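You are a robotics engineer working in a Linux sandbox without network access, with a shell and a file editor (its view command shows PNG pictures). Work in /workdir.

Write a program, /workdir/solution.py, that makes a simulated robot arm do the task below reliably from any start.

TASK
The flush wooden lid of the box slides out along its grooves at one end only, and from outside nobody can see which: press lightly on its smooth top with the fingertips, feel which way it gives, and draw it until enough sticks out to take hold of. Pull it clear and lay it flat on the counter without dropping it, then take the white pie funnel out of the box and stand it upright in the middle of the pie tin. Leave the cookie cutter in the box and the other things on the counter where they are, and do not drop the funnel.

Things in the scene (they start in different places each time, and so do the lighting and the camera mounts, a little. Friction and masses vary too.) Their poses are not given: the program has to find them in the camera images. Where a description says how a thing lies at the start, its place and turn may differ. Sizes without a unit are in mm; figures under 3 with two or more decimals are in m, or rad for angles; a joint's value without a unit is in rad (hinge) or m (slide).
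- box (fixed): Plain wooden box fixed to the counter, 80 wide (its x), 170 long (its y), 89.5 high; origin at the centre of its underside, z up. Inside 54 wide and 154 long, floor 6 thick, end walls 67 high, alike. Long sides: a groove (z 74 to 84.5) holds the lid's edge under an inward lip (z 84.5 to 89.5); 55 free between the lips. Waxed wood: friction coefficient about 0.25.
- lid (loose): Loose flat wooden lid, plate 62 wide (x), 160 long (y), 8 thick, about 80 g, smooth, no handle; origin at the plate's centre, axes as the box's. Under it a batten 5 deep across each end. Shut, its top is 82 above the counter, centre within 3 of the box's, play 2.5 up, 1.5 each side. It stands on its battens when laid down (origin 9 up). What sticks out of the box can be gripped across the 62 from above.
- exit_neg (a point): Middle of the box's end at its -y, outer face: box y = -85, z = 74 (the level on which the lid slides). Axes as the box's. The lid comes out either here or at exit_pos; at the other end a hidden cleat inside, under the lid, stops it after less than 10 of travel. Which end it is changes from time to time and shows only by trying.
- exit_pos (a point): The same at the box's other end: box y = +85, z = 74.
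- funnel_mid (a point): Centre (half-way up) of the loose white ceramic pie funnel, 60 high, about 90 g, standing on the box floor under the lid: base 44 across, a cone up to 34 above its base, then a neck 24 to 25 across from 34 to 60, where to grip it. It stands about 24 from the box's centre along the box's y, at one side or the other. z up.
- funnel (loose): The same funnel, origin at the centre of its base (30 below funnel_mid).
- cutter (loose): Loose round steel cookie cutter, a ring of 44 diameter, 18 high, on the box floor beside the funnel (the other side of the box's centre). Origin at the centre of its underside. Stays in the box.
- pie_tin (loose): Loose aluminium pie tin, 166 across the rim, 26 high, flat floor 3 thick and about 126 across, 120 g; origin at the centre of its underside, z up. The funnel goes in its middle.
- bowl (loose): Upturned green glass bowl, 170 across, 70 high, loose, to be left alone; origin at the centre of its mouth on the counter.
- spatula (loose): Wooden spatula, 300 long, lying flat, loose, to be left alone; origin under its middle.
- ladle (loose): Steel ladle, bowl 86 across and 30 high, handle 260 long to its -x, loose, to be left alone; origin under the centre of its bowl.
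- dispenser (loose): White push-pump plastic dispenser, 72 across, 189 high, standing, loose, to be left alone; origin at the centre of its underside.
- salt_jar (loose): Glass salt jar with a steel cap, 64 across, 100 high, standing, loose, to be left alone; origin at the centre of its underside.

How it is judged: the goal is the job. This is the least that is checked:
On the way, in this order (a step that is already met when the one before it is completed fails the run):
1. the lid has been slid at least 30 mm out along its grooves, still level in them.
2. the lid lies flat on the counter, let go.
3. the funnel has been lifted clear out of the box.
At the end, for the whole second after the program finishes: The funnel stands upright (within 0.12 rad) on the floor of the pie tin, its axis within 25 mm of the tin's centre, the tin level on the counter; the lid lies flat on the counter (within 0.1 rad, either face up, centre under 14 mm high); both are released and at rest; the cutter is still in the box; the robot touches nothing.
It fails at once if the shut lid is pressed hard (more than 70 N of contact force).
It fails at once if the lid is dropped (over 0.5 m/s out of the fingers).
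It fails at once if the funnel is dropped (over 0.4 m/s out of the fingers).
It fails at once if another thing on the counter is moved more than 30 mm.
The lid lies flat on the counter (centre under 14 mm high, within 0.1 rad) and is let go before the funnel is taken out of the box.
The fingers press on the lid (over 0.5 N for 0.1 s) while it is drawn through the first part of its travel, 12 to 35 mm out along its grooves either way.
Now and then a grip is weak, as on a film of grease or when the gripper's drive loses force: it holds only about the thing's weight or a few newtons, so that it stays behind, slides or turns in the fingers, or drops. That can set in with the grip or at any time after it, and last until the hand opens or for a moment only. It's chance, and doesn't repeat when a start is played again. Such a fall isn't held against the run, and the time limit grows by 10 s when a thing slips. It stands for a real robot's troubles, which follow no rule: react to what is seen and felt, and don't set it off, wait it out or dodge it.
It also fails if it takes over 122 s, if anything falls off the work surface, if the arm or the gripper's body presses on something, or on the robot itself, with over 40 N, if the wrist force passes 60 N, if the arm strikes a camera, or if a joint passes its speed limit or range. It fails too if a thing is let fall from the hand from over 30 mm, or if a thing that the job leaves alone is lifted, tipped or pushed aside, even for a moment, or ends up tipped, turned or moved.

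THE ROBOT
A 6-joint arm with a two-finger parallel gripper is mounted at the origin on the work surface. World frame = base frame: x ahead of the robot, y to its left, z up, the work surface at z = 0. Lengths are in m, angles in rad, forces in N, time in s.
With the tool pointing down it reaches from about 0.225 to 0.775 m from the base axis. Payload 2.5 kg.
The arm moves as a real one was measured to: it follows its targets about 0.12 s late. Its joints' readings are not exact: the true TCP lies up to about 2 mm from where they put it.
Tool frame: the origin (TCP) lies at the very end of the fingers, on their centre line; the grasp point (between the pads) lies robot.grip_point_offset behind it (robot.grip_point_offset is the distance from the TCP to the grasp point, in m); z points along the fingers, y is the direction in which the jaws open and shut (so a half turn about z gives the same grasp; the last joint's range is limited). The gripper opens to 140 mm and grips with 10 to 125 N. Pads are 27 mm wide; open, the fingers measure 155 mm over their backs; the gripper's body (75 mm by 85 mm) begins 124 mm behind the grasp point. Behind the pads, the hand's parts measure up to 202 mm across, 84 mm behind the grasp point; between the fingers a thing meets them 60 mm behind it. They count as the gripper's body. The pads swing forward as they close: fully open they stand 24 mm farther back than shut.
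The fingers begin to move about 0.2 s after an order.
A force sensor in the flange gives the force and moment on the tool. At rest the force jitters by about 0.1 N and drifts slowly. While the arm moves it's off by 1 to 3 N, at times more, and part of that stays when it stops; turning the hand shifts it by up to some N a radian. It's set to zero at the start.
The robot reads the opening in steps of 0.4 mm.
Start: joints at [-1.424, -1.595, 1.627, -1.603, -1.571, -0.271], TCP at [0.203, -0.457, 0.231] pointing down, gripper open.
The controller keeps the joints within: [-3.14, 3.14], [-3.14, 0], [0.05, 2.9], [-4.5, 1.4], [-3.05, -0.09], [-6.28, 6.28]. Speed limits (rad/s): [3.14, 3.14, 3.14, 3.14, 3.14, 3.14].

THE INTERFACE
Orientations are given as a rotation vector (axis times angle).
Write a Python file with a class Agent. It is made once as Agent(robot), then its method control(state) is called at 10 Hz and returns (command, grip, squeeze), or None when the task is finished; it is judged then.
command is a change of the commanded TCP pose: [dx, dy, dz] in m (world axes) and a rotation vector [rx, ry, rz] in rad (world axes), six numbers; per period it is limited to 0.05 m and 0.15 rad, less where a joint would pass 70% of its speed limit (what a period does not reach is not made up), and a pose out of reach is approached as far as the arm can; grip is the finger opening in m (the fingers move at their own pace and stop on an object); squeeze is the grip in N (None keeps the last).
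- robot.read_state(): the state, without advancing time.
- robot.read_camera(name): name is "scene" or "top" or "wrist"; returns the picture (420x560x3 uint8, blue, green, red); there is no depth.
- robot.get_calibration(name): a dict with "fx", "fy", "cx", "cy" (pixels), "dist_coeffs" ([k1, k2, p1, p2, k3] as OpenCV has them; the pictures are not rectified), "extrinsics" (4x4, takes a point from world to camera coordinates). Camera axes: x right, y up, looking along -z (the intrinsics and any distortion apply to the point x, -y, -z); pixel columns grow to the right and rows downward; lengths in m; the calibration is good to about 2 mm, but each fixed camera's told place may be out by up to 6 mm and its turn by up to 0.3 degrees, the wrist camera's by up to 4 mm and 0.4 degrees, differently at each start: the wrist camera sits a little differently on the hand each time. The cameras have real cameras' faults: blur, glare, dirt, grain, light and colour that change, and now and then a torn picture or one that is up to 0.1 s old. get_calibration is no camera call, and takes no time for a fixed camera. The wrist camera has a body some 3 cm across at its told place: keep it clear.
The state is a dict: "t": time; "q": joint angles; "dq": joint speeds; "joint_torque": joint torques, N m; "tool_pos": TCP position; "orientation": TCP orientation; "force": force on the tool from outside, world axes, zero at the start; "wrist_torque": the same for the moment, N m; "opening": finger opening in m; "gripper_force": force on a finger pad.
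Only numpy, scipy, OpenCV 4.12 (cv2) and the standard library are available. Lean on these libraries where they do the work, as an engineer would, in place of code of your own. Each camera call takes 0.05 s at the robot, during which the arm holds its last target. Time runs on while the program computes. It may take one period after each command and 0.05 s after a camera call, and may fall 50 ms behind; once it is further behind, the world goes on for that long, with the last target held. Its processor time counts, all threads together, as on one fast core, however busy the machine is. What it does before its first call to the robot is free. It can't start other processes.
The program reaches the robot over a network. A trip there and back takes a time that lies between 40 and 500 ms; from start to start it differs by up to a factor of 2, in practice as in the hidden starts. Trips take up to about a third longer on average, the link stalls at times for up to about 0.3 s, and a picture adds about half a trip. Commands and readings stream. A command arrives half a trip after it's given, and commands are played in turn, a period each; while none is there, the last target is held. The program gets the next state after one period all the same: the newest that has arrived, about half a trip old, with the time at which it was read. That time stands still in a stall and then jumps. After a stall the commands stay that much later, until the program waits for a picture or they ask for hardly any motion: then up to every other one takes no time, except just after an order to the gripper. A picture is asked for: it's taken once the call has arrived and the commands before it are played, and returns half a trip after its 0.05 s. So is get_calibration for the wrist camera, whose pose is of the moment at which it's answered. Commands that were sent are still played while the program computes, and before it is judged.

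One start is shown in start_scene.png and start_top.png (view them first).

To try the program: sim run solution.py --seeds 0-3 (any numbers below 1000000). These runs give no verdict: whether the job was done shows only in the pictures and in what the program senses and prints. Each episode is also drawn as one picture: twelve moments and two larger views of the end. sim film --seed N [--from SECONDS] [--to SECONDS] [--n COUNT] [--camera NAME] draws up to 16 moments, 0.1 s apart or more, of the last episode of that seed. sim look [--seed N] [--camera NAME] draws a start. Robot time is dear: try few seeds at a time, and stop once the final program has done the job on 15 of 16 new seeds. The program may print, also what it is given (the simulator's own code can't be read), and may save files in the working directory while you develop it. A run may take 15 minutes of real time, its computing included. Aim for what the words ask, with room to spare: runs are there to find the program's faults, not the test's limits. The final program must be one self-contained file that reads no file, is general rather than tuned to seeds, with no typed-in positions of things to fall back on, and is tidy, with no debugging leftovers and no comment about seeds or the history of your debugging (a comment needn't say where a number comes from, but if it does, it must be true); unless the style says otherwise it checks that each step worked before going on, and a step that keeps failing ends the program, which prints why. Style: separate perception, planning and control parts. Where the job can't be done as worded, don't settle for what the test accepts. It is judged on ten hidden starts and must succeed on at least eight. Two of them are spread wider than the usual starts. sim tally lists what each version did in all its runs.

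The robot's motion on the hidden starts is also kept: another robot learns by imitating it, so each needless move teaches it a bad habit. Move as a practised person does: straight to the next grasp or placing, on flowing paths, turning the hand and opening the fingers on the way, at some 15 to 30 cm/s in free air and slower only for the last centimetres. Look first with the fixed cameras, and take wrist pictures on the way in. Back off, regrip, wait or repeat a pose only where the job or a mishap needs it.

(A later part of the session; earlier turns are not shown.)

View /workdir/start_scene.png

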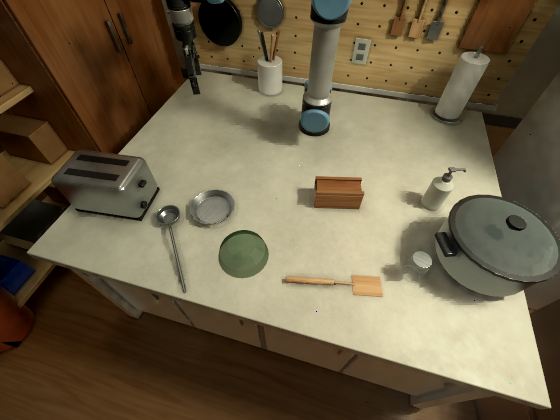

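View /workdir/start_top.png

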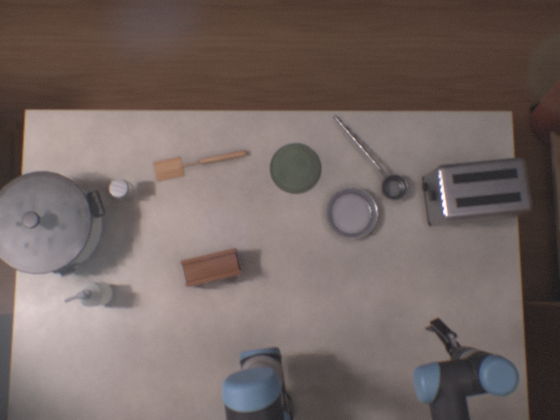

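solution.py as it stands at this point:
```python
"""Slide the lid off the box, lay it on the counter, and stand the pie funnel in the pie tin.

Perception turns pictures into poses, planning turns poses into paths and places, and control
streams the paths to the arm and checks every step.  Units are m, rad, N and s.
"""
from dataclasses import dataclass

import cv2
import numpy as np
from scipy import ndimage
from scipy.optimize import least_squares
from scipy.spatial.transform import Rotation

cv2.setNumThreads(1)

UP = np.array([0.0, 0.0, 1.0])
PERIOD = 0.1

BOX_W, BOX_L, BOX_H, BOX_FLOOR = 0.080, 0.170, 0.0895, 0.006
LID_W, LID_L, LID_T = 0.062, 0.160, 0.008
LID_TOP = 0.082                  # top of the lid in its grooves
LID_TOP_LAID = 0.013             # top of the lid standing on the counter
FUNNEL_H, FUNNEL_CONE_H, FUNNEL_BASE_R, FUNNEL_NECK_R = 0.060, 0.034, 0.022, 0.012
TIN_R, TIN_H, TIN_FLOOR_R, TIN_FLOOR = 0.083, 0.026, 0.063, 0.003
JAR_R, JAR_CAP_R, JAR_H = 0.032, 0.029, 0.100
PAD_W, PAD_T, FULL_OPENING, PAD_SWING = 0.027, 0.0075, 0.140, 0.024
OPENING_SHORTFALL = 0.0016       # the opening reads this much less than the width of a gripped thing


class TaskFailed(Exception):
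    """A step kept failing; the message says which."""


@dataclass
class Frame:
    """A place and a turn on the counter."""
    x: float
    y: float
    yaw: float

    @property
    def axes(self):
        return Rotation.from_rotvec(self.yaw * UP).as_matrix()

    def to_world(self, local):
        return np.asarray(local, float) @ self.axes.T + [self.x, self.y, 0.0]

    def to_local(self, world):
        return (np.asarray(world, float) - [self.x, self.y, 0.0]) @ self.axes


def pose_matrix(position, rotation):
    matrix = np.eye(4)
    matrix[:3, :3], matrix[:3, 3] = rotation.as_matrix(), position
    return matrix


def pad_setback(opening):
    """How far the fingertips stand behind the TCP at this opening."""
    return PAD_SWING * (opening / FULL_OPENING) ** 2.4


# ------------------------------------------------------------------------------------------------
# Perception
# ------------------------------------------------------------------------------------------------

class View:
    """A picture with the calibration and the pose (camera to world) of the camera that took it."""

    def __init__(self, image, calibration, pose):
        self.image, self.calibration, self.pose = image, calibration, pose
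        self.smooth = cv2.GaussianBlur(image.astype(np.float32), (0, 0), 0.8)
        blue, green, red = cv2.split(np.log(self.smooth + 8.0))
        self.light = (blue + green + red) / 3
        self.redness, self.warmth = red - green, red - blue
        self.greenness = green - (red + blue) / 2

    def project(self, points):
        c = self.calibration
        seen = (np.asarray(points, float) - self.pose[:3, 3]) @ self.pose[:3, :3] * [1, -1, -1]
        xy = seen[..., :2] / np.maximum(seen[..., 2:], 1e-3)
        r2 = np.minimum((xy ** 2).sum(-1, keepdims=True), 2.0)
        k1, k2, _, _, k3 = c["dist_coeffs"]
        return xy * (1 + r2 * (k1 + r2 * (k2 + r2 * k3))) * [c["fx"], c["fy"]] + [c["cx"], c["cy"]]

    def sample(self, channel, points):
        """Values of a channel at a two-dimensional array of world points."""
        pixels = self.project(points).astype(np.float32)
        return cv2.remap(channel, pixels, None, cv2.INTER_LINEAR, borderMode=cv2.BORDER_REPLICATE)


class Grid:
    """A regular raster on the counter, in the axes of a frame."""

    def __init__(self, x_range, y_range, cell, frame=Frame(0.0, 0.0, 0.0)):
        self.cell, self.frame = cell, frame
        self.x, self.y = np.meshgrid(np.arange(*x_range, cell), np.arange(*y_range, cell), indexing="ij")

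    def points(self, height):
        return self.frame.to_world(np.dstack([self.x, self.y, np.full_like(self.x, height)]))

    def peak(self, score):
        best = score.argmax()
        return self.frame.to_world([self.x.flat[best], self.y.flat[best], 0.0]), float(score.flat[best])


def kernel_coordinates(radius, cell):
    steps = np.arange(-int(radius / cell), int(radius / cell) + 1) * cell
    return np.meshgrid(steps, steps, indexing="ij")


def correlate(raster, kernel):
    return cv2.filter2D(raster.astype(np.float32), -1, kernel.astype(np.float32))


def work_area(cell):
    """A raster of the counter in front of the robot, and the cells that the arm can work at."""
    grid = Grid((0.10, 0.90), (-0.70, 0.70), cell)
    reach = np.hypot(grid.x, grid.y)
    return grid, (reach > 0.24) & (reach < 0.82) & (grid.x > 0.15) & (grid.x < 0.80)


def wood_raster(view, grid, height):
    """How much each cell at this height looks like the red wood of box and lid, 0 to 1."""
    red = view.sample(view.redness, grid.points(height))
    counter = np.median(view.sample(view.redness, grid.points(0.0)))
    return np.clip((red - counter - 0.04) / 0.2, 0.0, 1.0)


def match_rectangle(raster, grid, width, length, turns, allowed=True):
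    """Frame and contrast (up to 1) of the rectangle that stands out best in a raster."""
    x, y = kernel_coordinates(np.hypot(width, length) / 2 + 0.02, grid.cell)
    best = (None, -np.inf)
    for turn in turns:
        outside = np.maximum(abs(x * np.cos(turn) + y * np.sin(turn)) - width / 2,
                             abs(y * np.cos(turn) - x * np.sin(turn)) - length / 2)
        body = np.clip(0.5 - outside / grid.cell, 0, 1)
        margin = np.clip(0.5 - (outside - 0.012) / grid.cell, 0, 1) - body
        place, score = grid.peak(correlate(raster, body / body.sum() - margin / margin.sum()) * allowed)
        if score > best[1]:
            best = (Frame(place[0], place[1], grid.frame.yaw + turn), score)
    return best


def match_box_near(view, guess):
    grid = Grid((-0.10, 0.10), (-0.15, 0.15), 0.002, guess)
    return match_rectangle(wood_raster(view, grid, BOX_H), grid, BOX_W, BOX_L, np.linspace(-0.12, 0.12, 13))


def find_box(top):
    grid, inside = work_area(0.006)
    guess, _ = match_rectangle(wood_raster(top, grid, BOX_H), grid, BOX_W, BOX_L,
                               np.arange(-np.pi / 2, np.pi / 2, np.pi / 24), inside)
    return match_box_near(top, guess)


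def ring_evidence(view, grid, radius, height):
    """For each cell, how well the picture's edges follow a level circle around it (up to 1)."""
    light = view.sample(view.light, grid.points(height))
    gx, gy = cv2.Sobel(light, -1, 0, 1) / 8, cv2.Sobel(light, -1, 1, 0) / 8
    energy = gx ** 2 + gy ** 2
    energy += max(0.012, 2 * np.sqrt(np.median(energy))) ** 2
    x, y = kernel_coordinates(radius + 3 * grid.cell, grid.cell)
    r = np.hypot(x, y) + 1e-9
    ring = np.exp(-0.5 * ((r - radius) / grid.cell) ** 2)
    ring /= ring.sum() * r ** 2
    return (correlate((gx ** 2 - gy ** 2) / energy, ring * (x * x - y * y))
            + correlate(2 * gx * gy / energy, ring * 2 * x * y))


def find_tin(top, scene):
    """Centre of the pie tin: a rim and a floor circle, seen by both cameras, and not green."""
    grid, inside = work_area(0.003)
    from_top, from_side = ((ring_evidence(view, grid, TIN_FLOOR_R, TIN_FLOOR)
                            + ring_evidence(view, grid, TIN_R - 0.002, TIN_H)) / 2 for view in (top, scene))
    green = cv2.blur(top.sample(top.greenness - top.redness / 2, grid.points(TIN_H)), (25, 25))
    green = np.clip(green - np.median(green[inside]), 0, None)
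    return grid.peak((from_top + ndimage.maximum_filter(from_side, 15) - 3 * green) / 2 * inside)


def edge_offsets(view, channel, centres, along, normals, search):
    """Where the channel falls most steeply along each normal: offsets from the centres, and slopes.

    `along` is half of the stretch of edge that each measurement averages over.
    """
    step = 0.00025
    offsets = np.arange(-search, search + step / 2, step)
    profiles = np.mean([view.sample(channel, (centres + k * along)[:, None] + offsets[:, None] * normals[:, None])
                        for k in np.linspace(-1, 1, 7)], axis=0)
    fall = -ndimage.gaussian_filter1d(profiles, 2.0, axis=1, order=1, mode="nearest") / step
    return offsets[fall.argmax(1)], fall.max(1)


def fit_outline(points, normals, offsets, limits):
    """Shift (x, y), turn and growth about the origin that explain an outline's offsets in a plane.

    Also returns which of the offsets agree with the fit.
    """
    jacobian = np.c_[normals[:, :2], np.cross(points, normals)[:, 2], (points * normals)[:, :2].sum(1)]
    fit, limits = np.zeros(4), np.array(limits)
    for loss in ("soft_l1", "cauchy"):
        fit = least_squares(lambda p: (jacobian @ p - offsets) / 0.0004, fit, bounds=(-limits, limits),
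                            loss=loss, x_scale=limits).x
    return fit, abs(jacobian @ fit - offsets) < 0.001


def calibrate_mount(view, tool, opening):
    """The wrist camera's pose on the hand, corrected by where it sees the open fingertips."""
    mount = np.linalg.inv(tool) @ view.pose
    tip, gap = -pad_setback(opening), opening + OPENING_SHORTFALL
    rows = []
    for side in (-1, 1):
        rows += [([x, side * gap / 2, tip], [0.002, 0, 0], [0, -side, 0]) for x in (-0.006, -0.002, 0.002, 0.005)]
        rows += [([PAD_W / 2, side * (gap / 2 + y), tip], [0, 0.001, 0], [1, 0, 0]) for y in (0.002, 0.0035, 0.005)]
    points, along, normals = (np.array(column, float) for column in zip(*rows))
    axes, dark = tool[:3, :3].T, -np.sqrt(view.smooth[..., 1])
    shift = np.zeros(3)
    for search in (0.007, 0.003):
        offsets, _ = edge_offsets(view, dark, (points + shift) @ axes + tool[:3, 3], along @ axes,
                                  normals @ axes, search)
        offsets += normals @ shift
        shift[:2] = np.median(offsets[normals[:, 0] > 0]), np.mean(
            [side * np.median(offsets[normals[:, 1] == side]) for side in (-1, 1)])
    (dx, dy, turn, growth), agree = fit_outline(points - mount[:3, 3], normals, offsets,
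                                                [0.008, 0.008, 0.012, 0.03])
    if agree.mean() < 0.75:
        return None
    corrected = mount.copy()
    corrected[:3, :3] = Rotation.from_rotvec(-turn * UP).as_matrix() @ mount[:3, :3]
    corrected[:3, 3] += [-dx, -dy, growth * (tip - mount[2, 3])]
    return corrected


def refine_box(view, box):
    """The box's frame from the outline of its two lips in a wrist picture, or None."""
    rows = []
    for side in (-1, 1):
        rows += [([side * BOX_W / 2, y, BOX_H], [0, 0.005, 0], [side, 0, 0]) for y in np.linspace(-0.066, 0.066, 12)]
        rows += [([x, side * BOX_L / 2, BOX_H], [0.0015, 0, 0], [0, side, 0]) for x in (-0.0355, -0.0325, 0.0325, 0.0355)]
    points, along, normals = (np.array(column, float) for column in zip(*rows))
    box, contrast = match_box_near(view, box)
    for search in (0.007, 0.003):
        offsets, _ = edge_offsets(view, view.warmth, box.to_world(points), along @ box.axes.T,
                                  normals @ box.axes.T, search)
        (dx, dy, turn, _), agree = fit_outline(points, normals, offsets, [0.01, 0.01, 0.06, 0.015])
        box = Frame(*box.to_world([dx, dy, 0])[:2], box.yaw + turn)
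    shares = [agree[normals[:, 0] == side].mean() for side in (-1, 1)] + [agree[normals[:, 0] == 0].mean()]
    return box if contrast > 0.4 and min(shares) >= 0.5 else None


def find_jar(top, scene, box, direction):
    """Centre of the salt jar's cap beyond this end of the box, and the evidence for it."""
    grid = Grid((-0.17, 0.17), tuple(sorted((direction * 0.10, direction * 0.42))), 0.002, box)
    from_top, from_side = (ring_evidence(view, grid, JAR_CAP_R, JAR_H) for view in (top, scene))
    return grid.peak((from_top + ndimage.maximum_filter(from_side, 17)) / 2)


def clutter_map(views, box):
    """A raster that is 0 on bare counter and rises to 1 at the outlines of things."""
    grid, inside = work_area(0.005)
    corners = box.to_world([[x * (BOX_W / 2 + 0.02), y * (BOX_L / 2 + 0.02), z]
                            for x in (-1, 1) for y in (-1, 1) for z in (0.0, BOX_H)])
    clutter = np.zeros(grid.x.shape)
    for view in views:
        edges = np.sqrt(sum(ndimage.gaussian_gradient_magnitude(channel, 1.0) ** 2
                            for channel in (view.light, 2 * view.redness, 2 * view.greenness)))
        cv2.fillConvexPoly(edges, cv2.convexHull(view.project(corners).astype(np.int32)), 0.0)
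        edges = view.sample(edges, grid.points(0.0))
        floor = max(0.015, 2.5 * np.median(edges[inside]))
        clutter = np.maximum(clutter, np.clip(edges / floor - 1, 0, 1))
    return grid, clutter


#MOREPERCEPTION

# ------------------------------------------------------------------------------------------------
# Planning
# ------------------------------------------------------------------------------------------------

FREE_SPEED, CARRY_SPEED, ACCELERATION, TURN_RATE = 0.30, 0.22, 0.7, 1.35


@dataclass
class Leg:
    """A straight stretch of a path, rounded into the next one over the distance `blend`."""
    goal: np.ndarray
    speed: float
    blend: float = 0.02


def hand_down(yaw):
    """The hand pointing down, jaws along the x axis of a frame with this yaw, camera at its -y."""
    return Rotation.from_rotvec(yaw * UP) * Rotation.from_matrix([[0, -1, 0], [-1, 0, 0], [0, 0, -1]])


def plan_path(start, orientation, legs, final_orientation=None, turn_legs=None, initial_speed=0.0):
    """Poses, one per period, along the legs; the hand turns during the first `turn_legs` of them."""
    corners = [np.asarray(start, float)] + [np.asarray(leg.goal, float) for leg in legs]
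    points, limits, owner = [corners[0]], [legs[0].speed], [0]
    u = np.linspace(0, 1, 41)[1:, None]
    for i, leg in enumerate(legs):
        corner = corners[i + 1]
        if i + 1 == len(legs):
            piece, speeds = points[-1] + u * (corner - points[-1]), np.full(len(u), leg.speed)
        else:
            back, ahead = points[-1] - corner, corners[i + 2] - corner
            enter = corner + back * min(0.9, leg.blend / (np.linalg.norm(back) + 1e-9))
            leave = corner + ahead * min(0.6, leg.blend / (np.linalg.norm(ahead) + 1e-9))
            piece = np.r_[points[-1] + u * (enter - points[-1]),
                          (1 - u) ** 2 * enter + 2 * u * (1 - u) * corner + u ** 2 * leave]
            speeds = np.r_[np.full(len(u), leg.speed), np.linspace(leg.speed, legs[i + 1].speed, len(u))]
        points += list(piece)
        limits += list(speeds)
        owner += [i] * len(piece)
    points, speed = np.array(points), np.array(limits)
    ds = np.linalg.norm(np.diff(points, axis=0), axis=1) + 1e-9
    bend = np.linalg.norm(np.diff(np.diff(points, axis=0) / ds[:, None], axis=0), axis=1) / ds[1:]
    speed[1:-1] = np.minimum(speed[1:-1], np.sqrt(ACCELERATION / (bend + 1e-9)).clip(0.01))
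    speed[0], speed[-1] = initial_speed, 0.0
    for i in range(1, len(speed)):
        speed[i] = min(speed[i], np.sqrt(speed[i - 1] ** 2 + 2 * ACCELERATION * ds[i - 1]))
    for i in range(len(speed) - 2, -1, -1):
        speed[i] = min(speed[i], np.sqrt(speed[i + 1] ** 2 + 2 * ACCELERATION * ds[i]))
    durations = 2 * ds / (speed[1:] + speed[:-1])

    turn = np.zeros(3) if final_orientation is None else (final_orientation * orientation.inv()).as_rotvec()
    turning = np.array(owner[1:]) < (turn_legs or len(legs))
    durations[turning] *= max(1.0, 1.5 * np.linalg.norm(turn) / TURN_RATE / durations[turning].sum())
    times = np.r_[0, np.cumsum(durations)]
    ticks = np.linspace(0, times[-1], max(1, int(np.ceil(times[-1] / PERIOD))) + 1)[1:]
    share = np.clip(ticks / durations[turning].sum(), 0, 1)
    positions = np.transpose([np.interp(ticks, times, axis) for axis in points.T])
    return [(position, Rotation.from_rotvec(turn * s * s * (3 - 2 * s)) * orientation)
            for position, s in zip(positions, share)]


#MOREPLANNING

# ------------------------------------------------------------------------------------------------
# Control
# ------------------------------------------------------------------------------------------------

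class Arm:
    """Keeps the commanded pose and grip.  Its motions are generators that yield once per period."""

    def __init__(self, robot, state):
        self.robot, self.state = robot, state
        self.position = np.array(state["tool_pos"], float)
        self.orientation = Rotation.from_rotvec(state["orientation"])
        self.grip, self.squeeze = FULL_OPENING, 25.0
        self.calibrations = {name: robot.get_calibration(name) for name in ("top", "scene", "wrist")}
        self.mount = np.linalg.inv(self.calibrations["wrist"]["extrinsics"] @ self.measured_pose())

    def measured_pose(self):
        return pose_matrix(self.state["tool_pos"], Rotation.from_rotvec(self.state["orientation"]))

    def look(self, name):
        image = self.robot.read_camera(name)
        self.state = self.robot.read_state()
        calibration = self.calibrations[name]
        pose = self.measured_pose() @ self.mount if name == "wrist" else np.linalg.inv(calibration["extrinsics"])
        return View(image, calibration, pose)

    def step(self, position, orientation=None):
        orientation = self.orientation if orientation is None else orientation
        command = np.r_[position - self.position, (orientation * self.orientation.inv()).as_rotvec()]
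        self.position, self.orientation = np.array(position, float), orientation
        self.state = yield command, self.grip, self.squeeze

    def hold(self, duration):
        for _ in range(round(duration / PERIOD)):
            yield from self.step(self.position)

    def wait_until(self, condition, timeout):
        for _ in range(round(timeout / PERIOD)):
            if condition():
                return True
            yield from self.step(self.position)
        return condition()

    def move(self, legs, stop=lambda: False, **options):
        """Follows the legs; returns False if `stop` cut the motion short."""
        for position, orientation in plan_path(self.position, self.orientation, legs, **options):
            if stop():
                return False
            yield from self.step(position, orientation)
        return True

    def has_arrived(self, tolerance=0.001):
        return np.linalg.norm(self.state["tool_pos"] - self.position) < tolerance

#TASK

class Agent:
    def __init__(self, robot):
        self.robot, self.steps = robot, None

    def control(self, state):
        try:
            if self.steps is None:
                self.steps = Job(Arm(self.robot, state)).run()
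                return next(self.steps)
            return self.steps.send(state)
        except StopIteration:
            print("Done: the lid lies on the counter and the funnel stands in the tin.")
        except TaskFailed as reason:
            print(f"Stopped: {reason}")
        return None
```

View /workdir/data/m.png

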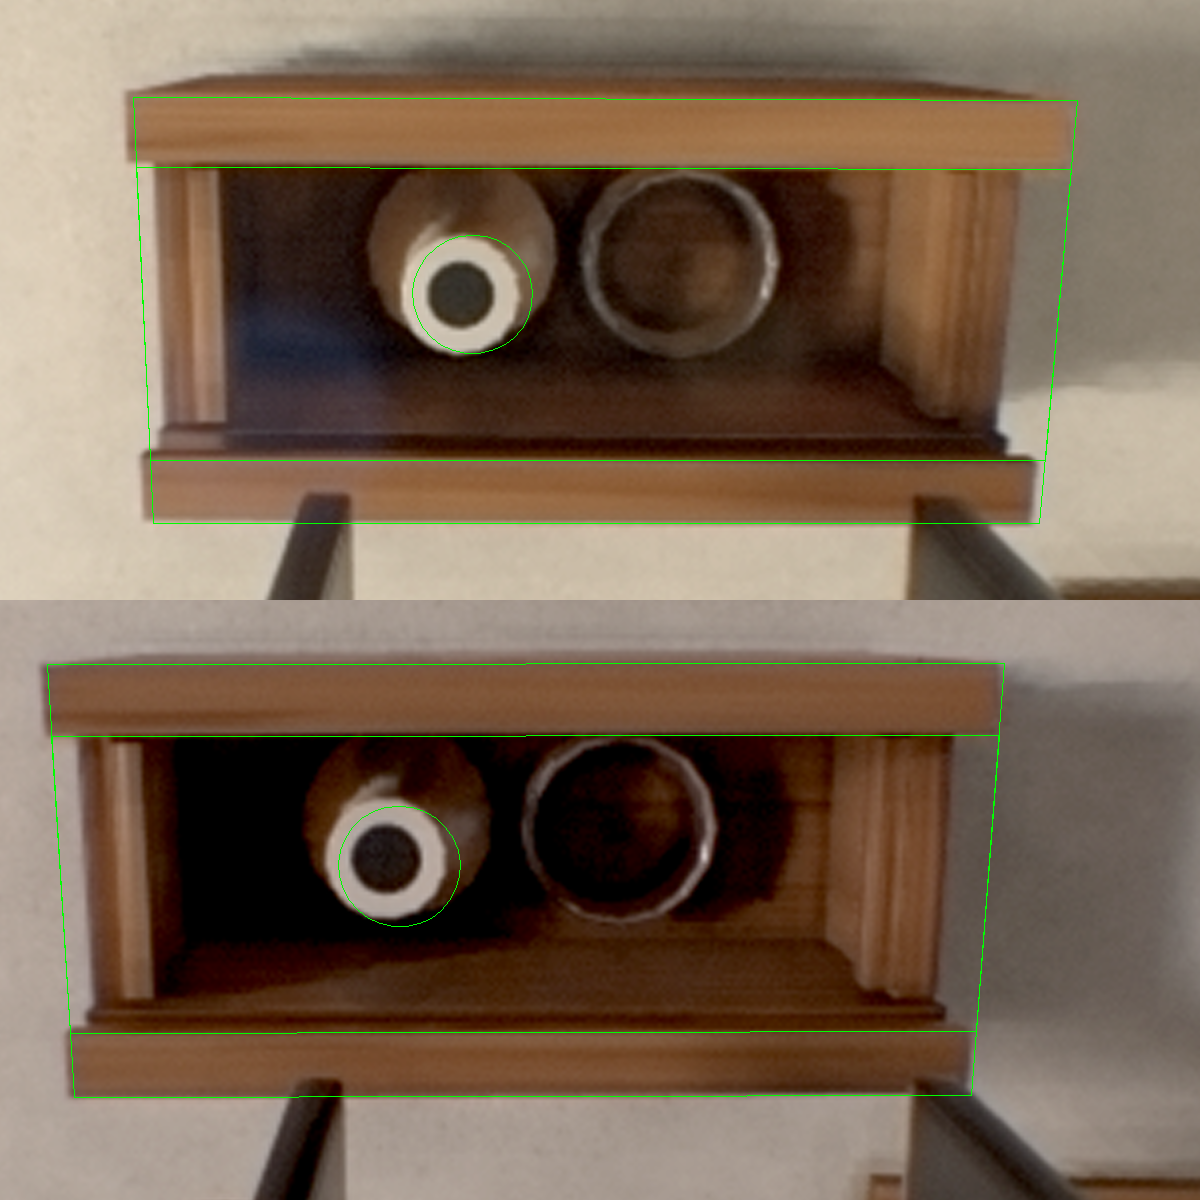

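```bash
cd /workdir; python3 - <<'E'
s=open('solution.py').read()
# ---- perception additions
a=s.index('def clutter_map'); b=s.index('# -----',s.index('#MOREPERC'))
s=s[:a]+'''def box_silhouette(view, box, margin):
    """A mask of the pixels that the box covers."""
    corners = box.to_world([[x * (BOX_W / 2 + margin), y * (BOX_L / 2 + margin), z]
                            for x in (-1, 1) for y in (-1, 1) for z in (0.0, BOX_H)])
    hull = cv2.convexHull(view.project(corners).round().astype(np.int32))
    return cv2.fillConvexPoly(np.zeros(view.light.shape, np.float32), hull, 1.0)


def clutter_raster(views, box, grid):
    """0 on bare counter, rising to 1 at the outlines of things other than the box."""
    area, inside = work_area(0.02)
    clutter = np.zeros(grid.x.shape)
    for view in views:
        edges = np.sqrt(sum(ndimage.gaussian_gradient_magnitude(channel, 1.0) ** 2
                            for channel in (view.light, 2 * view.redness, 2 * view.greenness)))
        floor = max(0.015, 2.5 * np.median(view.sample(edges, area.points(0.0))[inside]))
        edges *= 1 - box_silhouette(view, box, 0.02)
        clutter = np.maximum(clutter, np.clip(view.sample(edges, grid.points(0.0)) / floor - 1, 0, 1))
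    return clutter


def measure_protrusion(view, box, direction):
    """How far the lid, at the height of its grooves, reaches beyond this end of the box."""
    distances = np.arange(-0.03, 0.20, 0.0005)
    strip = box.to_world([[[x, direction * (BOX_L / 2 + d), LID_TOP] for d in distances]
                          for x in np.linspace(-0.012, 0.012, 13)])
    red = np.median(view.sample(view.redness, strip), axis=0)
    counter = np.median(view.redness[:view.redness.shape[0] // 2])
    red = np.clip(red - counter, 0.0, 0.3)
    ahead = direction * box.to_local(np.r_[view.tool[:3, 3]])[1] - BOX_L / 2
    visible = (distances > ahead - 0.03) & (distances < ahead + 0.085)
    fall = -ndimage.gaussian_filter1d(red, 4.0, order=1, mode="nearest")
    wood_before = ndimage.uniform_filter1d(red, 31, origin=15, mode="nearest")
    score = fall * wood_before * visible
    return float(distances[score.argmax()]) if (fall * visible).max() > 0.004 else None


@dataclass
class Plate:
    """The lid's top face in space: its centre, its turn, and how steeply its y axis climbs."""
    frame: Frame
    height: float
    pitch: float

    def to_world(self, local):
        tilted = np.asarray(local, float) @ Rotation.from_rotvec([self.pitch, 0, 0]).as_matrix().T
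        return self.frame.to_world(tilted + self.height * UP)


def find_loose_lid(view, box, near):
    """The lid wherever it has got to around this place, from the part that the box doesn't hide."""
    hidden = box_silhouette(view, box, 0.003)
    grid = Grid((-0.24, 0.24), (-0.24, 0.24), 0.004, Frame(near[0], near[1], box.yaw))
    matches = []
    for height in (LID_TOP_LAID, 0.045, LID_TOP - 0.004):
        wood = (wood_raster(view, grid, height) - 0.4) * (1 - view.sample(hidden, grid.points(height)))
        frame, contrast = match_rectangle(wood * view.sees(grid.points(height)), grid, LID_W, LID_L,
                                          np.arange(-np.pi / 2, np.pi / 2, np.pi / 36))
        matches.append((contrast, height, frame))
    contrast, height, frame = max(matches, key=lambda match: match[0])
    if contrast < 0.25:
        return None

    rows = []
    for side in (-1, 1):
        rows += [([side * LID_W / 2, y, 0], [0, 0.004, 0], [side, 0, 0]) for y in np.linspace(-0.07, 0.07, 15)]
        rows += [([x, side * LID_L / 2, 0], [0.004, 0, 0], [0, side, 0]) for x in np.linspace(-0.02, 0.02, 5)]
    points, along, normals = (np.array(column, float) for column in zip(*rows))
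    wood = np.clip(view.redness - np.median(view.redness), 0.0, 0.3)

    def plate_of(p):
        return Plate(Frame(*p[:3]), *p[3:])

    pose = np.array([frame.x, frame.y, frame.yaw, height, 0.0])
    for search in (0.014, 0.007, 0.004):
        plate = plate_of(pose)
        centres, origin = plate.to_world(points), plate.to_world([0, 0, 0])
        outward = plate.to_world(normals) - origin
        offsets, slopes = edge_offsets(view, wood, centres, plate.to_world(along) - origin, outward, search)
        edge = centres + offsets[:, None] * outward
        usable = (slopes > 25) & (view.sample(hidden, (edge + 0.003 * outward)[None])[0] < 0.1) & view.sees(edge)
        if usable.sum() < 8:
            return None
        pixels = view.project(edge[usable])

        def misfit(p):
            a, b = (view.project(plate_of(p).to_world((points + k * along)[usable])) for k in (-1, 1))
            line = (b - a) / np.linalg.norm(b - a, axis=1, keepdims=True)
            return np.r_[line[:, 0] * (pixels - a)[:, 1] - line[:, 1] * (pixels - a)[:, 0],
                         (p - pose) / [0.05, 0.05, 1.0, 0.05, 0.5]]

        pose = least_squares(misfit, pose, loss="soft_l1", f_scale=0.5, x_scale=[1, 1, 10, 1, 10]).x
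    return plate_of(pose)


def find_standing_funnel(view, near, reach, floor):
    """The base of a funnel that stands on this level, by its white top ring round a dark hole."""
    grid = Grid((-reach, reach), (-reach, reach), 0.001, Frame(near[0], near[1], 0.0))
    top = grid.points(floor + FUNNEL_H)
    blue = view.sample(np.log(view.smooth[..., 0] + 8.0), top)
    x, y = kernel_coordinates(FUNNEL_NECK_R, grid.cell)
    r, angle = np.hypot(x, y), np.arctan2(y, x)
    hole, ring = r < 0.005, (r > 0.008) & (r < 0.011)
    sectors = [ring & (np.cos(angle - middle) > 0.85) for middle in np.arange(6) * np.pi / 3]
    dimmest = np.min([correlate(blue, sector / sector.sum()) for sector in sectors], axis=0)
    place, contrast = grid.peak((dimmest - correlate(blue, hole / hole.sum())) * view.sees(top))
    return place + floor * UP, contrast


def refine_tin(view, near):
    grid = Grid((-0.16, 0.16), (-0.16, 0.16), 0.002, Frame(near[0], near[1], 0.0))
    rings = ring_evidence(view, grid, TIN_FLOOR_R, TIN_FLOOR) + ring_evidence(view, grid, TIN_R - 0.001, TIN_H)
    return grid.peak(rings / 2 * (np.hypot(grid.x, grid.y) < 0.07))


'''+s[b:]
s=s.replace('''    def __init__(self, image, calibration, pose):
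        self.image, self.calibration, self.pose = image, calibration, pose
''','''    def __init__(self, image, calibration, pose, tool):
        self.image, self.calibration, self.pose, self.tool = image, calibration, pose, tool
''').replace('''the pose (camera to world) of the camera that took it."""''','''the pose (camera to world) of its camera, and the hand's pose."""''')
s=s.replace('''    def sample(self, channel''','''    def sees(self, points):
        pixels = self.project(points)
        return np.all((pixels > 2) & (pixels < np.subtract(self.light.shape[::-1], 3)), axis=-1)

    def sample(self, channel''')
s=s.replace("np.r_[view.tool[:3, 3]]","view.tool[:3, 3]")
s=s.replace("def calibrate_mount(view, tool, opening):","def calibrate_mount(view, opening):").replace("    mount = np.linalg.inv(tool) @ view.pose\n","    tool = view.tool\n    mount = np.linalg.inv(tool) @ view.pose\n")
s=s.replace("([PAD_W / 2, side","([TIP_W / 2, side").replace("PAD_W, PAD_T, FULL_OPENING, PAD_SWING = 0.027, 0.0075, 0.140, 0.024","PAD_W, FULL_OPENING, PAD_SWING = 0.027, 0.140, 0.024\nTIP_W = 0.0254                   # width of a fingertip as the wrist camera sees it")
s=s.replace("return View(image, calibration, pose)","return View(image, calibration, pose, self.measured_pose())")

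# ---- planning
s=s.replace('''over the distance `blend`."""
    goal: np.ndarray
    speed: float
    blend: float = 0.02
''','''over the distance `blend`."""
    goal: np.ndarray
    speed: float
    blend: float = 0.02
    grip: float | None = None    # opening to order as the stretch begins
''')
s=s.replace('''    """Poses, one per period, along the legs; the hand turns during the first `turn_legs` of them."""''','''    """(position, orientation, leg) for each period; the hand turns during the first `turn_legs` legs."""''')
s=s.replace('''    return [(position, Rotation.from_rotvec(turn * s * s * (3 - 2 * s)) * orientation)
            for position, s in zip(positions, share)]
''','''    owners = np.array(owner)[np.searchsorted(times, ticks).clip(max=len(owner) - 1)]
    return [(position, Rotation.from_rotvec(turn * s * s * (3 - 2 * s)) * orientation, legs[i])
            for position, s, i in zip(positions, share, owners)]
''')
s=s.replace("#MOREPLANNING\n",'''def distance_to_box(points, box):
    local = box.to_local(points)
    return np.maximum(abs(local[..., 0]) - BOX_W / 2, abs(local[..., 1]) - BOX_L / 2)


def within_reach(points):
    radius = np.hypot(points[..., 0], points[..., 1])
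    return (radius > 0.30) & (radius < 0.72) & (points[..., 0] > 0.22)


def choose_lid_spot(scene, lid_centre, hand_offset):
    """The nearest bare patch for the lid, turned like the box, with room for the fingers beside it.

    `hand_offset` is where the hand holds the lid, from its centre along the box's y.
    """
    grid = Grid((-0.45, 0.45), (-0.50, 0.50), 0.005, scene.box)
    ground = grid.points(0.0)
    x, y = kernel_coordinates(0.12, grid.cell)
    lid = (abs(x) < LID_W / 2 + 0.01) & (abs(y) < LID_L / 2 + 0.01)
    hand = (abs(x) < 0.085) & (abs(y - hand_offset) < 0.03)
    room = hand | (abs(x) < LID_W / 2 + 0.03) & (abs(y) < LID_L / 2 + 0.03)
    tin = np.linalg.norm(ground - scene.tin, axis=-1) < TIN_R + 0.02
    taken = correlate(tin | (distance_to_box(ground, scene.box) < 0.003), lid | hand) > 0.5
    clutter = scene.clutter(grid)

    start = scene.box.to_local(lid_centre)
    row, column = abs(grid.x[:, 0] - start[0]).argmin(), abs(grid.y[0] - start[1]).argmin()
    passed = np.cumsum(correlate(clutter * ~tin, lid / lid.sum())[:, column]) * grid.cell
    cost = (np.hypot(grid.x - start[0], grid.y - start[1]) + 2.5 * correlate(clutter, room / room.sum())
            + 2.0 * abs(passed - passed[row])[:, None])
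    usable = ~taken & within_reach(ground + scene.box.axes[:, 1] * hand_offset) & (grid.y * start[1] >= 0)
    return grid.peak(np.where(usable, -cost, -np.inf))[0]

''')
# ---- control
s=s.replace('''        for position, orientation in plan_path(self.position, self.orientation, legs, **options):
            if stop():
                return False
''','''        for position, orientation, leg in plan_path(self.position, self.orientation, legs, **options):
            if stop():
                return False
            if leg.grip is not None:
                self.grip = leg.grip
''')
a=s.index('    def has_arrived'); b=s.index('class Agent')
s=s[:a]+'''    def guarded_move(self, legs, stop=lambda: False, **options):
        """A move that also stops at an unexpected push, and then eases off it."""
        rest = np.array(self.state["force"])

        def pushed():
            return np.linalg.norm(self.state["force"] - rest) > GUARD_FORCE

        if (yield from self.move(legs, lambda: stop() or pushed(), **options)):
            return True
        if pushed():
            yield from self.step(np.array(self.state["tool_pos"]))
        return False

    def glance(self, settle=0.2):
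        """A wrist picture, once the arm has caught up with its target."""
        yield from self.hold(settle)
        return self.look("wrist")

    def feel_down(self, touched, lead, lowest):
        """Sinks until `touched`.  The target is never more than `lead` under the last reported
        height, which bounds the contact force however late the readings come."""
        for _ in range(80):
            height = self.state["tool_pos"][2]
            if touched() or height < lowest:
                break
            yield from self.step(np.r_[self.position[:2], min(self.position[2], height - lead)])
        return touched()

    def holds(self, width):
        return abs(self.state["opening"] + OPENING_SHORTFALL - width) < 0.006

    def close_on(self, width):
        """Closes the fingers; returns whether they stopped on a thing of this width."""
        self.grip = max(width - 0.022, 0.0)
        yield from self.hold(0.3)
        yield from self.wait_until(lambda: self.state["opening"] < width - 0.009
                                   or self.holds(width) and self.state["gripper_force"] > 5.0, 1.2)
        return self.holds(width)

    def release(self, opening):
        self.grip = opening
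        yield from self.hold(0.3)


#TASK

'''+s[b:]
s=s.replace("class Arm:",'''GUARD_FORCE = 18.0


class Arm:''')
open('solution.py','w').write(s)
E
cat > dev/task.py <<'E'
SENSOR_TO_TIP = 0.31             # lever that turns a drag on the fingertips into wrist torque
FEEL_SPEED, DRAW_SPEED, TOUCH_SPEED = 0.02, 0.08, 0.03
LID_DRAW = 0.076                 # leaves the lid's centre just inside the box, so that it stays level
LID_GRIP_OUT = PAD_W / 2 + 0.006
LID_OPENING, FUNNEL_OPENING = 0.090, 0.054
LID_BITE = 0.009                 # fingertips under the lid's top
FUNNEL_GRIP_H = FUNNEL_CONE_H + 0.003
ATTEMPTS = 4


class Job:
    """The steps of the task, each with its check and its recovery."""

    def __init__(self, arm):
        self.arm, self.scene = arm, None
        self.height_error = 0.0      # reported less true height of the TCP, learnt on the lid

    @property
    def box(self):
        return self.scene.box

    def run(self):
        self.survey()
        yield from self.approach_box()
        direction, protrusion = yield from self.slide_lid_open()
        yield from self.remove_lid(direction, protrusion)
        yield from self.transfer_funnel()

    def survey(self):
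        for _ in range(ATTEMPTS):
            self.scene = survey_scene(self.arm.look("top"), self.arm.look("scene"))
            if self.scene is not None:
                return
        raise TaskFailed("the fixed cameras do not show both the box and the pie tin")

    def approach_box(self):
        """Goes above the box and measures it against the hand's own fingertips."""
        arm = self.arm
        yield from arm.move([Leg(self.box.to_world([0, 0, 0.15]), FREE_SPEED)],
                            final_orientation=hand_down(self.box.yaw))
        for attempt in range(ATTEMPTS):
            view = yield from arm.glance(0.3)
            mount = calibrate_mount(view, arm.state["opening"])
            if mount is not None:
                arm.mount, view.pose = mount, view.tool @ mount
            box = refine_box(view, self.box)
            if box is not None and (mount is not None or attempt == ATTEMPTS - 1):
                self.scene.anchor(box)
                return
        raise TaskFailed("the wrist camera does not show the box's outline")

    # The lid

    def slide_lid_open(self):
        """Draws the lid out with the fingertips; returns its direction and how far it sticks out."""
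        arm = self.arm
        rest_torque = np.array(arm.state["wrist_torque"])
        yield from self.press_lid([])
        direction, distance, speed = yield from self.feel_for_exit(rest_torque)
        for _ in range(ATTEMPTS):
            drawn = arm.position + self.box.axes[:, 1] * direction * distance
            above_grip = self.box.to_world([0, direction * (BOX_L / 2 + LID_GRIP_OUT), BOX_H + 0.012])
            yield from arm.move([Leg(drawn, DRAW_SPEED, 0.002), Leg(drawn + 0.014 * UP, 0.1, 0.005),
                                 Leg(above_grip, 0.1, grip=LID_OPENING)], initial_speed=speed)
            protrusion = measure_protrusion((yield from arm.glance(0.3)), self.box, direction) or 0.0
            print("protrusion", direction, round(protrusion, 4))  # DBG
            if protrusion > LID_GRIP_OUT + PAD_W:
                return direction, protrusion
            if protrusion < 0.03:
                direction, protrusion = -direction, -0.006
            distance, speed = LID_DRAW - protrusion, 0.0
            yield from self.press_lid([Leg(self.box.to_world([0, 0, BOX_H + 0.015]), 0.12, 0.008, grip=0.0)])
        raise TaskFailed("the lid does not slide out at either end")

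    def press_lid(self, way_in):
        arm = self.arm
        clear = yield from arm.guarded_move(
            way_in + [Leg(self.box.to_world([0, 0, BOX_H + 0.005]), 0.11, 0.005, grip=0.0),
                      Leg(self.box.to_world([0, 0, LID_TOP + 0.0004]), TOUCH_SPEED)],
            final_orientation=hand_down(self.box.yaw), turn_legs=1)
        touched = clear and (yield from arm.feel_down(lambda: self.pressure() > 3.0, 0.0009, LID_TOP - 0.004))
        if not touched or arm.state["tool_pos"][2] > LID_TOP + 0.004:
            yield from arm.move([Leg(arm.position + 0.03 * UP, 0.1)])
            raise TaskFailed("the fingertips did not meet the lid at the height of its top")
        self.height_error = arm.state["tool_pos"][2] - LID_TOP
        yield from arm.step(np.r_[arm.position[:2], arm.state["tool_pos"][2] - 0.0008])

    def pressure(self):
        """The force with which the two shut fingertips press on the lid."""
        return 2 * self.arm.state["gripper_force"]

    def feel_for_exit(self, rest_torque):
        """Strokes the lid one way; returns the direction, distance and speed with which to draw on.

        A sliding lid drags with the waxed grooves' friction.  Once the cleat stops it, the
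        fingertips skid on its top and the drag steps up.
        """
        arm, box = self.arm, self.box
        start = box.to_local(arm.position)[1]
        sliding, skids, stopped_at = None, 0, 0.0
        for _ in range(24):
            yield from arm.step(arm.position + box.axes[:, 1] * FEEL_SPEED * PERIOD)
            travel = box.to_local(arm.state["tool_pos"])[1] - start
            if travel < 0.001:
                continue
            drag = (rest_torque - arm.state["wrist_torque"]) @ box.axes[:, 0] / SENSOR_TO_TIP
            friction = drag / max(self.pressure(), 1.0)
            sliding = sliding or friction
            print(f"{travel*1e3:.1f}:{friction:.2f}/{self.pressure():.0f}", end=" ")  # DBG
            if friction > min(1.3 * sliding, 0.42):
                skids += 1
            else:
                skids, stopped_at = 0, travel
            if skids >= 2:
                return -1, LID_DRAW + min(stopped_at + 0.001, 0.008), 0.0
            if travel > 0.012 and not skids:
                break
        return 1, LID_DRAW - (box.to_local(arm.position)[1] - start), FEEL_SPEED

    def remove_lid(self, direction, protrusion):
        """Takes the lid out of its grooves and lays it down, going after it if it slips."""
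        arm = self.arm
        centre = self.box.to_world([0, direction * (BOX_L / 2 + protrusion - LID_L / 2), 0])
        lid = Plate(Frame(centre[0], centre[1], self.box.yaw), LID_TOP, 0.0)
        for _ in range(ATTEMPTS + 1):
            centre = yield from self.take_lid(lid, direction)
            if centre is not None and (yield from self.lay_lid(centre)):
                return
            print("The lid slipped; looking for it.")
            lid = yield from self.look_for_lid()
            if self.scene.lies_on_counter(lid):
                return
        raise TaskFailed("the lid keeps slipping out of the fingers")

    def take_lid(self, lid, direction):
        """Grips the lid and gets it clear of the box; returns where its centre then is, or None."""
        arm, box = self.arm, self.box
        grasp, in_grooves = plan_lid_grasp(lid, box, direction)
        grasp = grasp + (self.height_error - pad_setback(LID_W)) * UP
        legs = [Leg(grasp, 0.1, grip=LID_OPENING)]
        if np.linalg.norm((grasp - arm.position)[:2]) > 0.003:
            legs = [Leg(np.r_[grasp[:2], BOX_H + 0.025], 0.15, 0.015, grip=LID_OPENING),
                    Leg(grasp + 0.025 * UP, 0.1, 0.0), Leg(grasp, TOUCH_SPEED)]
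        yield from arm.guarded_move(legs, final_orientation=hand_down(box.yaw if in_grooves else lid.frame.yaw),
                                    turn_legs=1)
        if not (yield from arm.close_on(LID_W)):
            return None
        offset = lid.frame.to_local(grasp)[1] * box.axes[:, 1]
        if not in_grooves:
            lifted = np.r_[arm.position[:2], BOX_H + 0.04]
            held = yield from arm.guarded_move([Leg(lifted, 0.12)], lambda: not arm.holds(LID_W))
            return lifted - offset if held else None

        wanted = LID_L + 0.006
        protrusion = direction * box.to_local(lid.to_world([0, 0, 0]))[1] + (LID_L - BOX_L) / 2
        outward = direction * (box.axes[:, 1] + np.tan(lid.pitch) * UP)
        for rise in (0.001, 0.0):
            goal = arm.position + outward * (wanted - protrusion) + rise * UP
            yield from arm.guarded_move([Leg(goal, 0.12)], lambda: not arm.holds(LID_W))
            seen = measure_protrusion((yield from arm.glance()), box, direction)
            print("pulled", seen, arm.state["opening"], arm.state["gripper_force"])  # DBG
            if seen is None or not arm.holds(LID_W):
                return None
            if seen > LID_L + 0.002 or abs(lid.pitch) > 0.05 and seen > protrusion + 0.8 * (wanted - protrusion):
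                return box.to_world([0, direction * (BOX_L / 2 + seen - LID_L / 2), 0])
            protrusion = seen
        return None

    def lay_lid(self, centre):
        """Carries the lid to a bare patch and lets go once the counter bears it."""
        arm, box = self.arm, self.box
        offset = box.to_local(arm.position)[1] - box.to_local(centre)[1]
        spot = choose_lid_spot(self.scene, centre, offset) + offset * box.axes[:, 1]
        print("spot", box.to_local(spot), spot)  # DBG
        height = LID_TOP_LAID - LID_BITE + self.height_error - pad_setback(LID_W)
        legs = plan_lid_carry(arm.position, spot, box)
        if not (yield from self.set_down(legs, spot + height * UP, LID_W, hand_down(box.yaw))):
            return False
        yield from arm.release(LID_OPENING)
        return True

    def set_down(self, way_in, place, width, orientation=None):
        """Carries a held thing along `way_in` and lowers it at `place` until it is felt to rest."""
        arm = self.arm

        def lost():
            return not arm.holds(width)

        forces = []

        def note_force():
            if arm.state["tool_pos"][2] > place[2] + 0.005:
                forces.append(arm.state["force"][2])
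            return False

        def resting():
            note_force()
            return arm.state["tool_pos"][2] < place[2] + 0.005 and arm.state["force"][2] > np.median(forces[-5:]) + 3.0

        legs = way_in + [Leg(place + 0.012 * UP, 0.15, 0.0), Leg(place + 0.0007 * UP, TOUCH_SPEED)]
        arrived = yield from arm.guarded_move(legs, lambda: note_force() or lost(), final_orientation=orientation,
                                              turn_legs=max(len(way_in), 1))
        if arrived:
            yield from arm.feel_down(lambda: resting() or lost(), 0.0007, place[2] - 0.006)
        print("set down", arrived, resting(), round((arm.state["tool_pos"][2] - place[2]) * 1e3, 1), arm.state["force"], arm.state["t"])  # DBG
        return not lost()

    def look_for_lid(self):
        arm, box = self.arm, self.box
        near = np.r_[arm.position[:2], 0.0]
        if arm.holds(LID_W):
            yield from arm.release(LID_OPENING)
        lid = None
        for _ in range(ATTEMPTS):
            vantage = near + 0.03 * box.axes[:, 1] + 0.02 * box.axes[:, 0] * -1 + 0.17 * UP
            yield from arm.move([Leg(np.r_[arm.position[:2], max(arm.position[2], 0.12)], 0.2, grip=LID_OPENING),
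                                 Leg(vantage, 0.2, grip=FULL_OPENING)], final_orientation=hand_down(box.yaw))
            lid = find_loose_lid((yield from arm.glance(0.4)), box, near)
            print("loose lid", lid)  # DBG
            if lid is not None:
                centre = lid.frame.to_world([0, 0, 0])
                if np.linalg.norm(centre - near) < 0.035:
                    return lid
                near = centre
        if lid is None:
            raise TaskFailed("the lid slipped and cannot be found")
        return lid

    # The funnel

    def transfer_funnel(self):
        arm, box = self.arm, self.box
        across = hand_down(box.yaw + np.pi / 2)
        rise = np.r_[arm.position[:2], max(arm.position[2], 0.14)]
        yield from arm.move([Leg(rise, 0.25, 0.045), Leg(box.to_world([-0.025, 0, 0.14]), 0.25, grip=FUNNEL_OPENING)],
                            final_orientation=across)
        view = yield from arm.glance()
        base, c = find_standing_funnel(view, box.to_world([0, 0, 0]), 0.06, BOX_FLOOR)
        print("funnel", box.to_local(base), c)  # DBG
        grasp = base + (FUNNEL_GRIP_H + self.height_error) * UP
        yield from arm.guarded_move([Leg(np.r_[grasp[:2], BOX_H + 0.02], 0.15, 0.015), Leg(grasp, 0.12)])
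        yield from arm.close_on(2 * FUNNEL_NECK_R)
        tin = self.scene.tin
        ok = yield from self.set_down([Leg(np.r_[grasp[:2], 0.168], 0.18, 0.028), Leg(tin + 0.125 * UP, CARRY_SPEED, 0.05)],
                                 tin + (TIN_FLOOR + FUNNEL_GRIP_H + self.height_error) * UP, 2 * FUNNEL_NECK_R)
        if not ok: print("FUNNEL LOST", arm.state["t"], arm.state["tool_pos"])
        yield from arm.release(0.09)
        yield from arm.move([Leg(np.r_[arm.position[:2], 0.13], 0.2)])
        view = yield from arm.glance()
        base, c = find_standing_funnel(view, tin, 0.08, TIN_FLOOR)
        t, tc = refine_tin(view, tin)
        print("final", base - t, c, t - tin, tc)

E
python3 - <<'E'
s=open('/workdir/solution.py').read()
s=s.replace('''# ------------------------------------------------------------------------------------------------
# Planning''','''@dataclass
class Scene:
    """What the fixed cameras saw at the start."""
    views: tuple
    box: Frame
    tin: np.ndarray

    def anchor(self, box):
        """Takes over a better measured box, and corrects the top camera by the same shift."""
        shift = np.array([box.x - self.box.x, box.y - self.box.y, 0.0])
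        self.views[0].pose[:3, 3] += shift
        self.box, self.tin = box, self.tin + shift

    def clutter(self, grid):
        return clutter_raster(self.views, self.box, grid)

    def lies_on_counter(self, lid):
        outline = lid.to_world([[x, y, 0] for x in (-LID_W / 2, LID_W / 2) for y in np.linspace(-1, 1, 9) * LID_L / 2])
        return (lid.height < LID_TOP_LAID + 0.008 and abs(lid.pitch) < 0.05
                and np.linalg.norm((outline - self.tin)[:, :2], axis=1).min() > TIN_R)


def survey_scene(top, side):
    (box, box_contrast), (tin, tin_evidence) = find_box(top), find_tin(top, side)
    print("survey", round(box.x, 3), round(box.y, 3), round(box.yaw, 2), round(box_contrast, 2), tin, round(tin_evidence, 2))  # DBG
    return Scene((top, side), box, tin) if box_contrast > 0.35 and tin_evidence > 0.3 else None


# ------------------------------------------------------------------------------------------------
# Planning''')
s=s.replace('''def choose_lid_spot''','''def plan_lid_grasp(lid, box, direction):
    """Where the fingertips take the lid, and whether it is still in its grooves."""
    spine = lid.to_world([[0, y, 0] for y in np.linspace(-1, 1, 161) * LID_L / 2])
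    local = box.to_local(spine)
    inner = local[(direction * local[:, 1]).argmin()]
    in_grooves = distance_to_box(box.to_world(inner), box) < 0.002 and inner[2] > LID_TOP - 0.02
    if in_grooves:
        local[:, 0] = 0.0
        spine = box.to_world(local)
    free = distance_to_box(spine, box) > LID_GRIP_OUT - 0.0005
    best = np.where(free, abs(np.arange(len(spine)) - len(spine) // 2), np.inf).argmin()
    grasp = spine[best] - LID_BITE * UP
    return np.r_[grasp[:2], max(grasp[2], LID_TOP_LAID - LID_BITE)], in_grooves


def plan_lid_carry(hand, spot, box):
    """Legs from the hand's place to above the spot, sideways first if the box is in the way."""
    start, end = box.to_local(hand), box.to_local(spot)
    height = start[2] + (0.012 if abs(end[0] - start[0]) > 0.03 else 0.0)
    legs = [Leg(spot + height * UP, CARRY_SPEED, 0.035)]
    if abs(end[1]) < abs(start[1]) and abs(start[0]) < 0.1 < abs(end[0]):
        legs.insert(0, Leg(box.to_world([np.sign(end[0]) * 0.1, start[1], height]), CARRY_SPEED, 0.025))
    return legs


def choose_lid_spot''')
open('/workdir/solution.py','w').write(s)
E
cp solution.py dev/base.py
cat > dev/mk.sh <<'E'
cd /workdir
sed -e '/^#TASK/{r dev/task.py' -e 'd}' dev/base.py > dev/full.py
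grep -v '# DBG' dev/full.py > solution.py
cat dev/full.py $1 dev/wrap.py > dev/run.py
E
sh dev/mk.sh; sed -i 's/np.linalg.inv(cal\[n\]\[.extrinsics.\])),s)/np.linalg.inv(cal[n]["extrinsics"]),T(s)),s)/' dev/u.py; sim run dev/run.py --seeds 0-1,6-7
```

```text
seed 0: ran (21.65 s, 0.15 s of it while the program computed)
  peaks (forces smoothed over 0.04 s; joint_speed as a share of its limit): {'wrist_N': 12.45, 'joint_speed': 0.54}
  printed:
    survey 0.51 -0.035 -0.22 0.71 [ 0.466 -0.442  0.   ] 0.56
    /workdir/data/r_079968.pkl
    2.5:0.33/9 4.5:0.33/9 6.4:0.32/9 8.3:0.32/9 10.1:0.33/9 12.1:0.32/9 protrusion 1 0.0685
    pulled 0.16600000000000018 0.060053 32.583439350128174
    spot [4.08086744e-16 2.06000000e-01 0.00000000e+00] [0.5590683  0.16598556 0.        ]
    set down True True 0.7 [ 0.90250969 -1.52548481  4.98627508] 13.8167
    funnel [-0.00072399  0.02450461  0.006     ] 1.3535122871398926
    set down False False 39.8 [-5.12389851 -2.12927145 -0.67680878] 19.0
    FUNNEL LOST 19.0 [ 0.51624108 -0.01039306  0.08004783]
    final [-0.048 -0.142  0.003] -0.0 [-0.032  0.062  0.   ] 0.08518589287996292
    Done: the lid lies on the counter and the funnel stands in the tin.
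seed 1: ran (26.85 s, 0.17 s of it while the program computed)
  peaks (forces smoothed over 0.04 s; joint_speed as a share of its limit): {'wrist_N': 12.8, 'joint_speed': 0.29}
  printed:
    survey 0.605 0.034 0.22 0.81 [ 0.586 -0.253  0.   ] 0.69
    /workdir/data/r_357540.pkl
    1.3:0.35/7 2.7:0.34/7 4.9:0.54/6 6.9:0.54/6 protrusion -1 0.0675
    pulled 0.16550000000000017 0.060426 28.31227272748947
    spot [-0.235  -0.1325  0.    ] [ 0.4147727  -0.15789252  0.        ]
    set down True True -0.2 [-1.8672814   1.16860486  6.93272904] 15.3417
    funnel [-0.00172256 -0.02525931  0.006     ] 1.5032527446746826
    set down True True 0.3 [0.81686557 5.23652231 3.79696474] 23.7917
    final [0.01  0.004 0.003] 2.471552610397339 [-0.01  -0.004  0.   ] 0.6896891593933105
    Done: the lid lies on the counter and the funnel stands in the tin.
seed 6: stopped at 18.23 s: the force at the wrist passed 60 N (18.23 s, 0.26 s of it while the program computed)
  peaks (forces smoothed over 0.04 s; joint_speed as a share of its limit): {'wrist_N': 66.58, 'joint_speed': 0.36}
  printed:
    survey 0.652 -0.032 -0.06 0.77 [ 0.481 -0.391  0.   ] 0.55
    /workdir/data/r_710957.pkl
    2.4:0.29/6 4.2:0.28/6 6.2:0.50/6 8.2:0.50/6 protrusion -1 0.0685
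    pulled 0.16600000000000018 0.060426 28.33359718322754
    spot [ 4.05503866e-16 -2.06000000e-01  0.00000000e+00] [ 0.64635386 -0.23400044  0.        ]
    set down True True 0.5 [ 0.46606366 -0.46659701  3.36004949] 14.225
    funnel [0.01951239 0.04515824 0.006     ] 1.0049340724945068
seed 7: ran (25.82 s, 0.45 s of it while the program computed)
  peaks (forces smoothed over 0.04 s; joint_speed as a share of its limit): {'wrist_N': 12.41, 'joint_speed': 0.54}
  printed:
    survey 0.504 0.006 -0.13 0.88 [ 0.46  -0.241  0.   ] 0.64
    /workdir/data/r_847560.pkl
    2.0:0.33/9 4.0:0.33/9 6.1:0.33/9 8.0:0.34/9 10.1:0.33/9 11.8:0.33/9 14.1:0.33/9 protrusion 1 0.065
    pulled 0.16600000000000018 0.060426 28.228976726531982
    spot [4.25364603e-16 2.09000000e-01 0.00000000e+00] [0.53310635 0.2174879  0.        ]
    set down True True 0.5 [-1.05436566 -1.54993868  5.97260513] 14.4
    funnel [-0.00106954 -0.02332072  0.006     ] 1.555455207824707
    set down True True 0.2 [-2.40003355  1.88868738  3.33108459] 22.625
    final [ 0.006 -0.002  0.003] 1.6459455490112305 [-0.006  0.002  0.   ] 0.6071438193321228
    Done: the lid lies on the counter and the funnel stands in the tin.
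seed 0 drawn, picture: /workdir/pics/film_10_0.png
seed 1 drawn, picture: /workdir/pics/film_10_1.png
seed 6 drawn, picture: /workdir/pics/film_10_6.png
seed 7 drawn, picture: /workdir/pics/film_10_7.png
4 run
```

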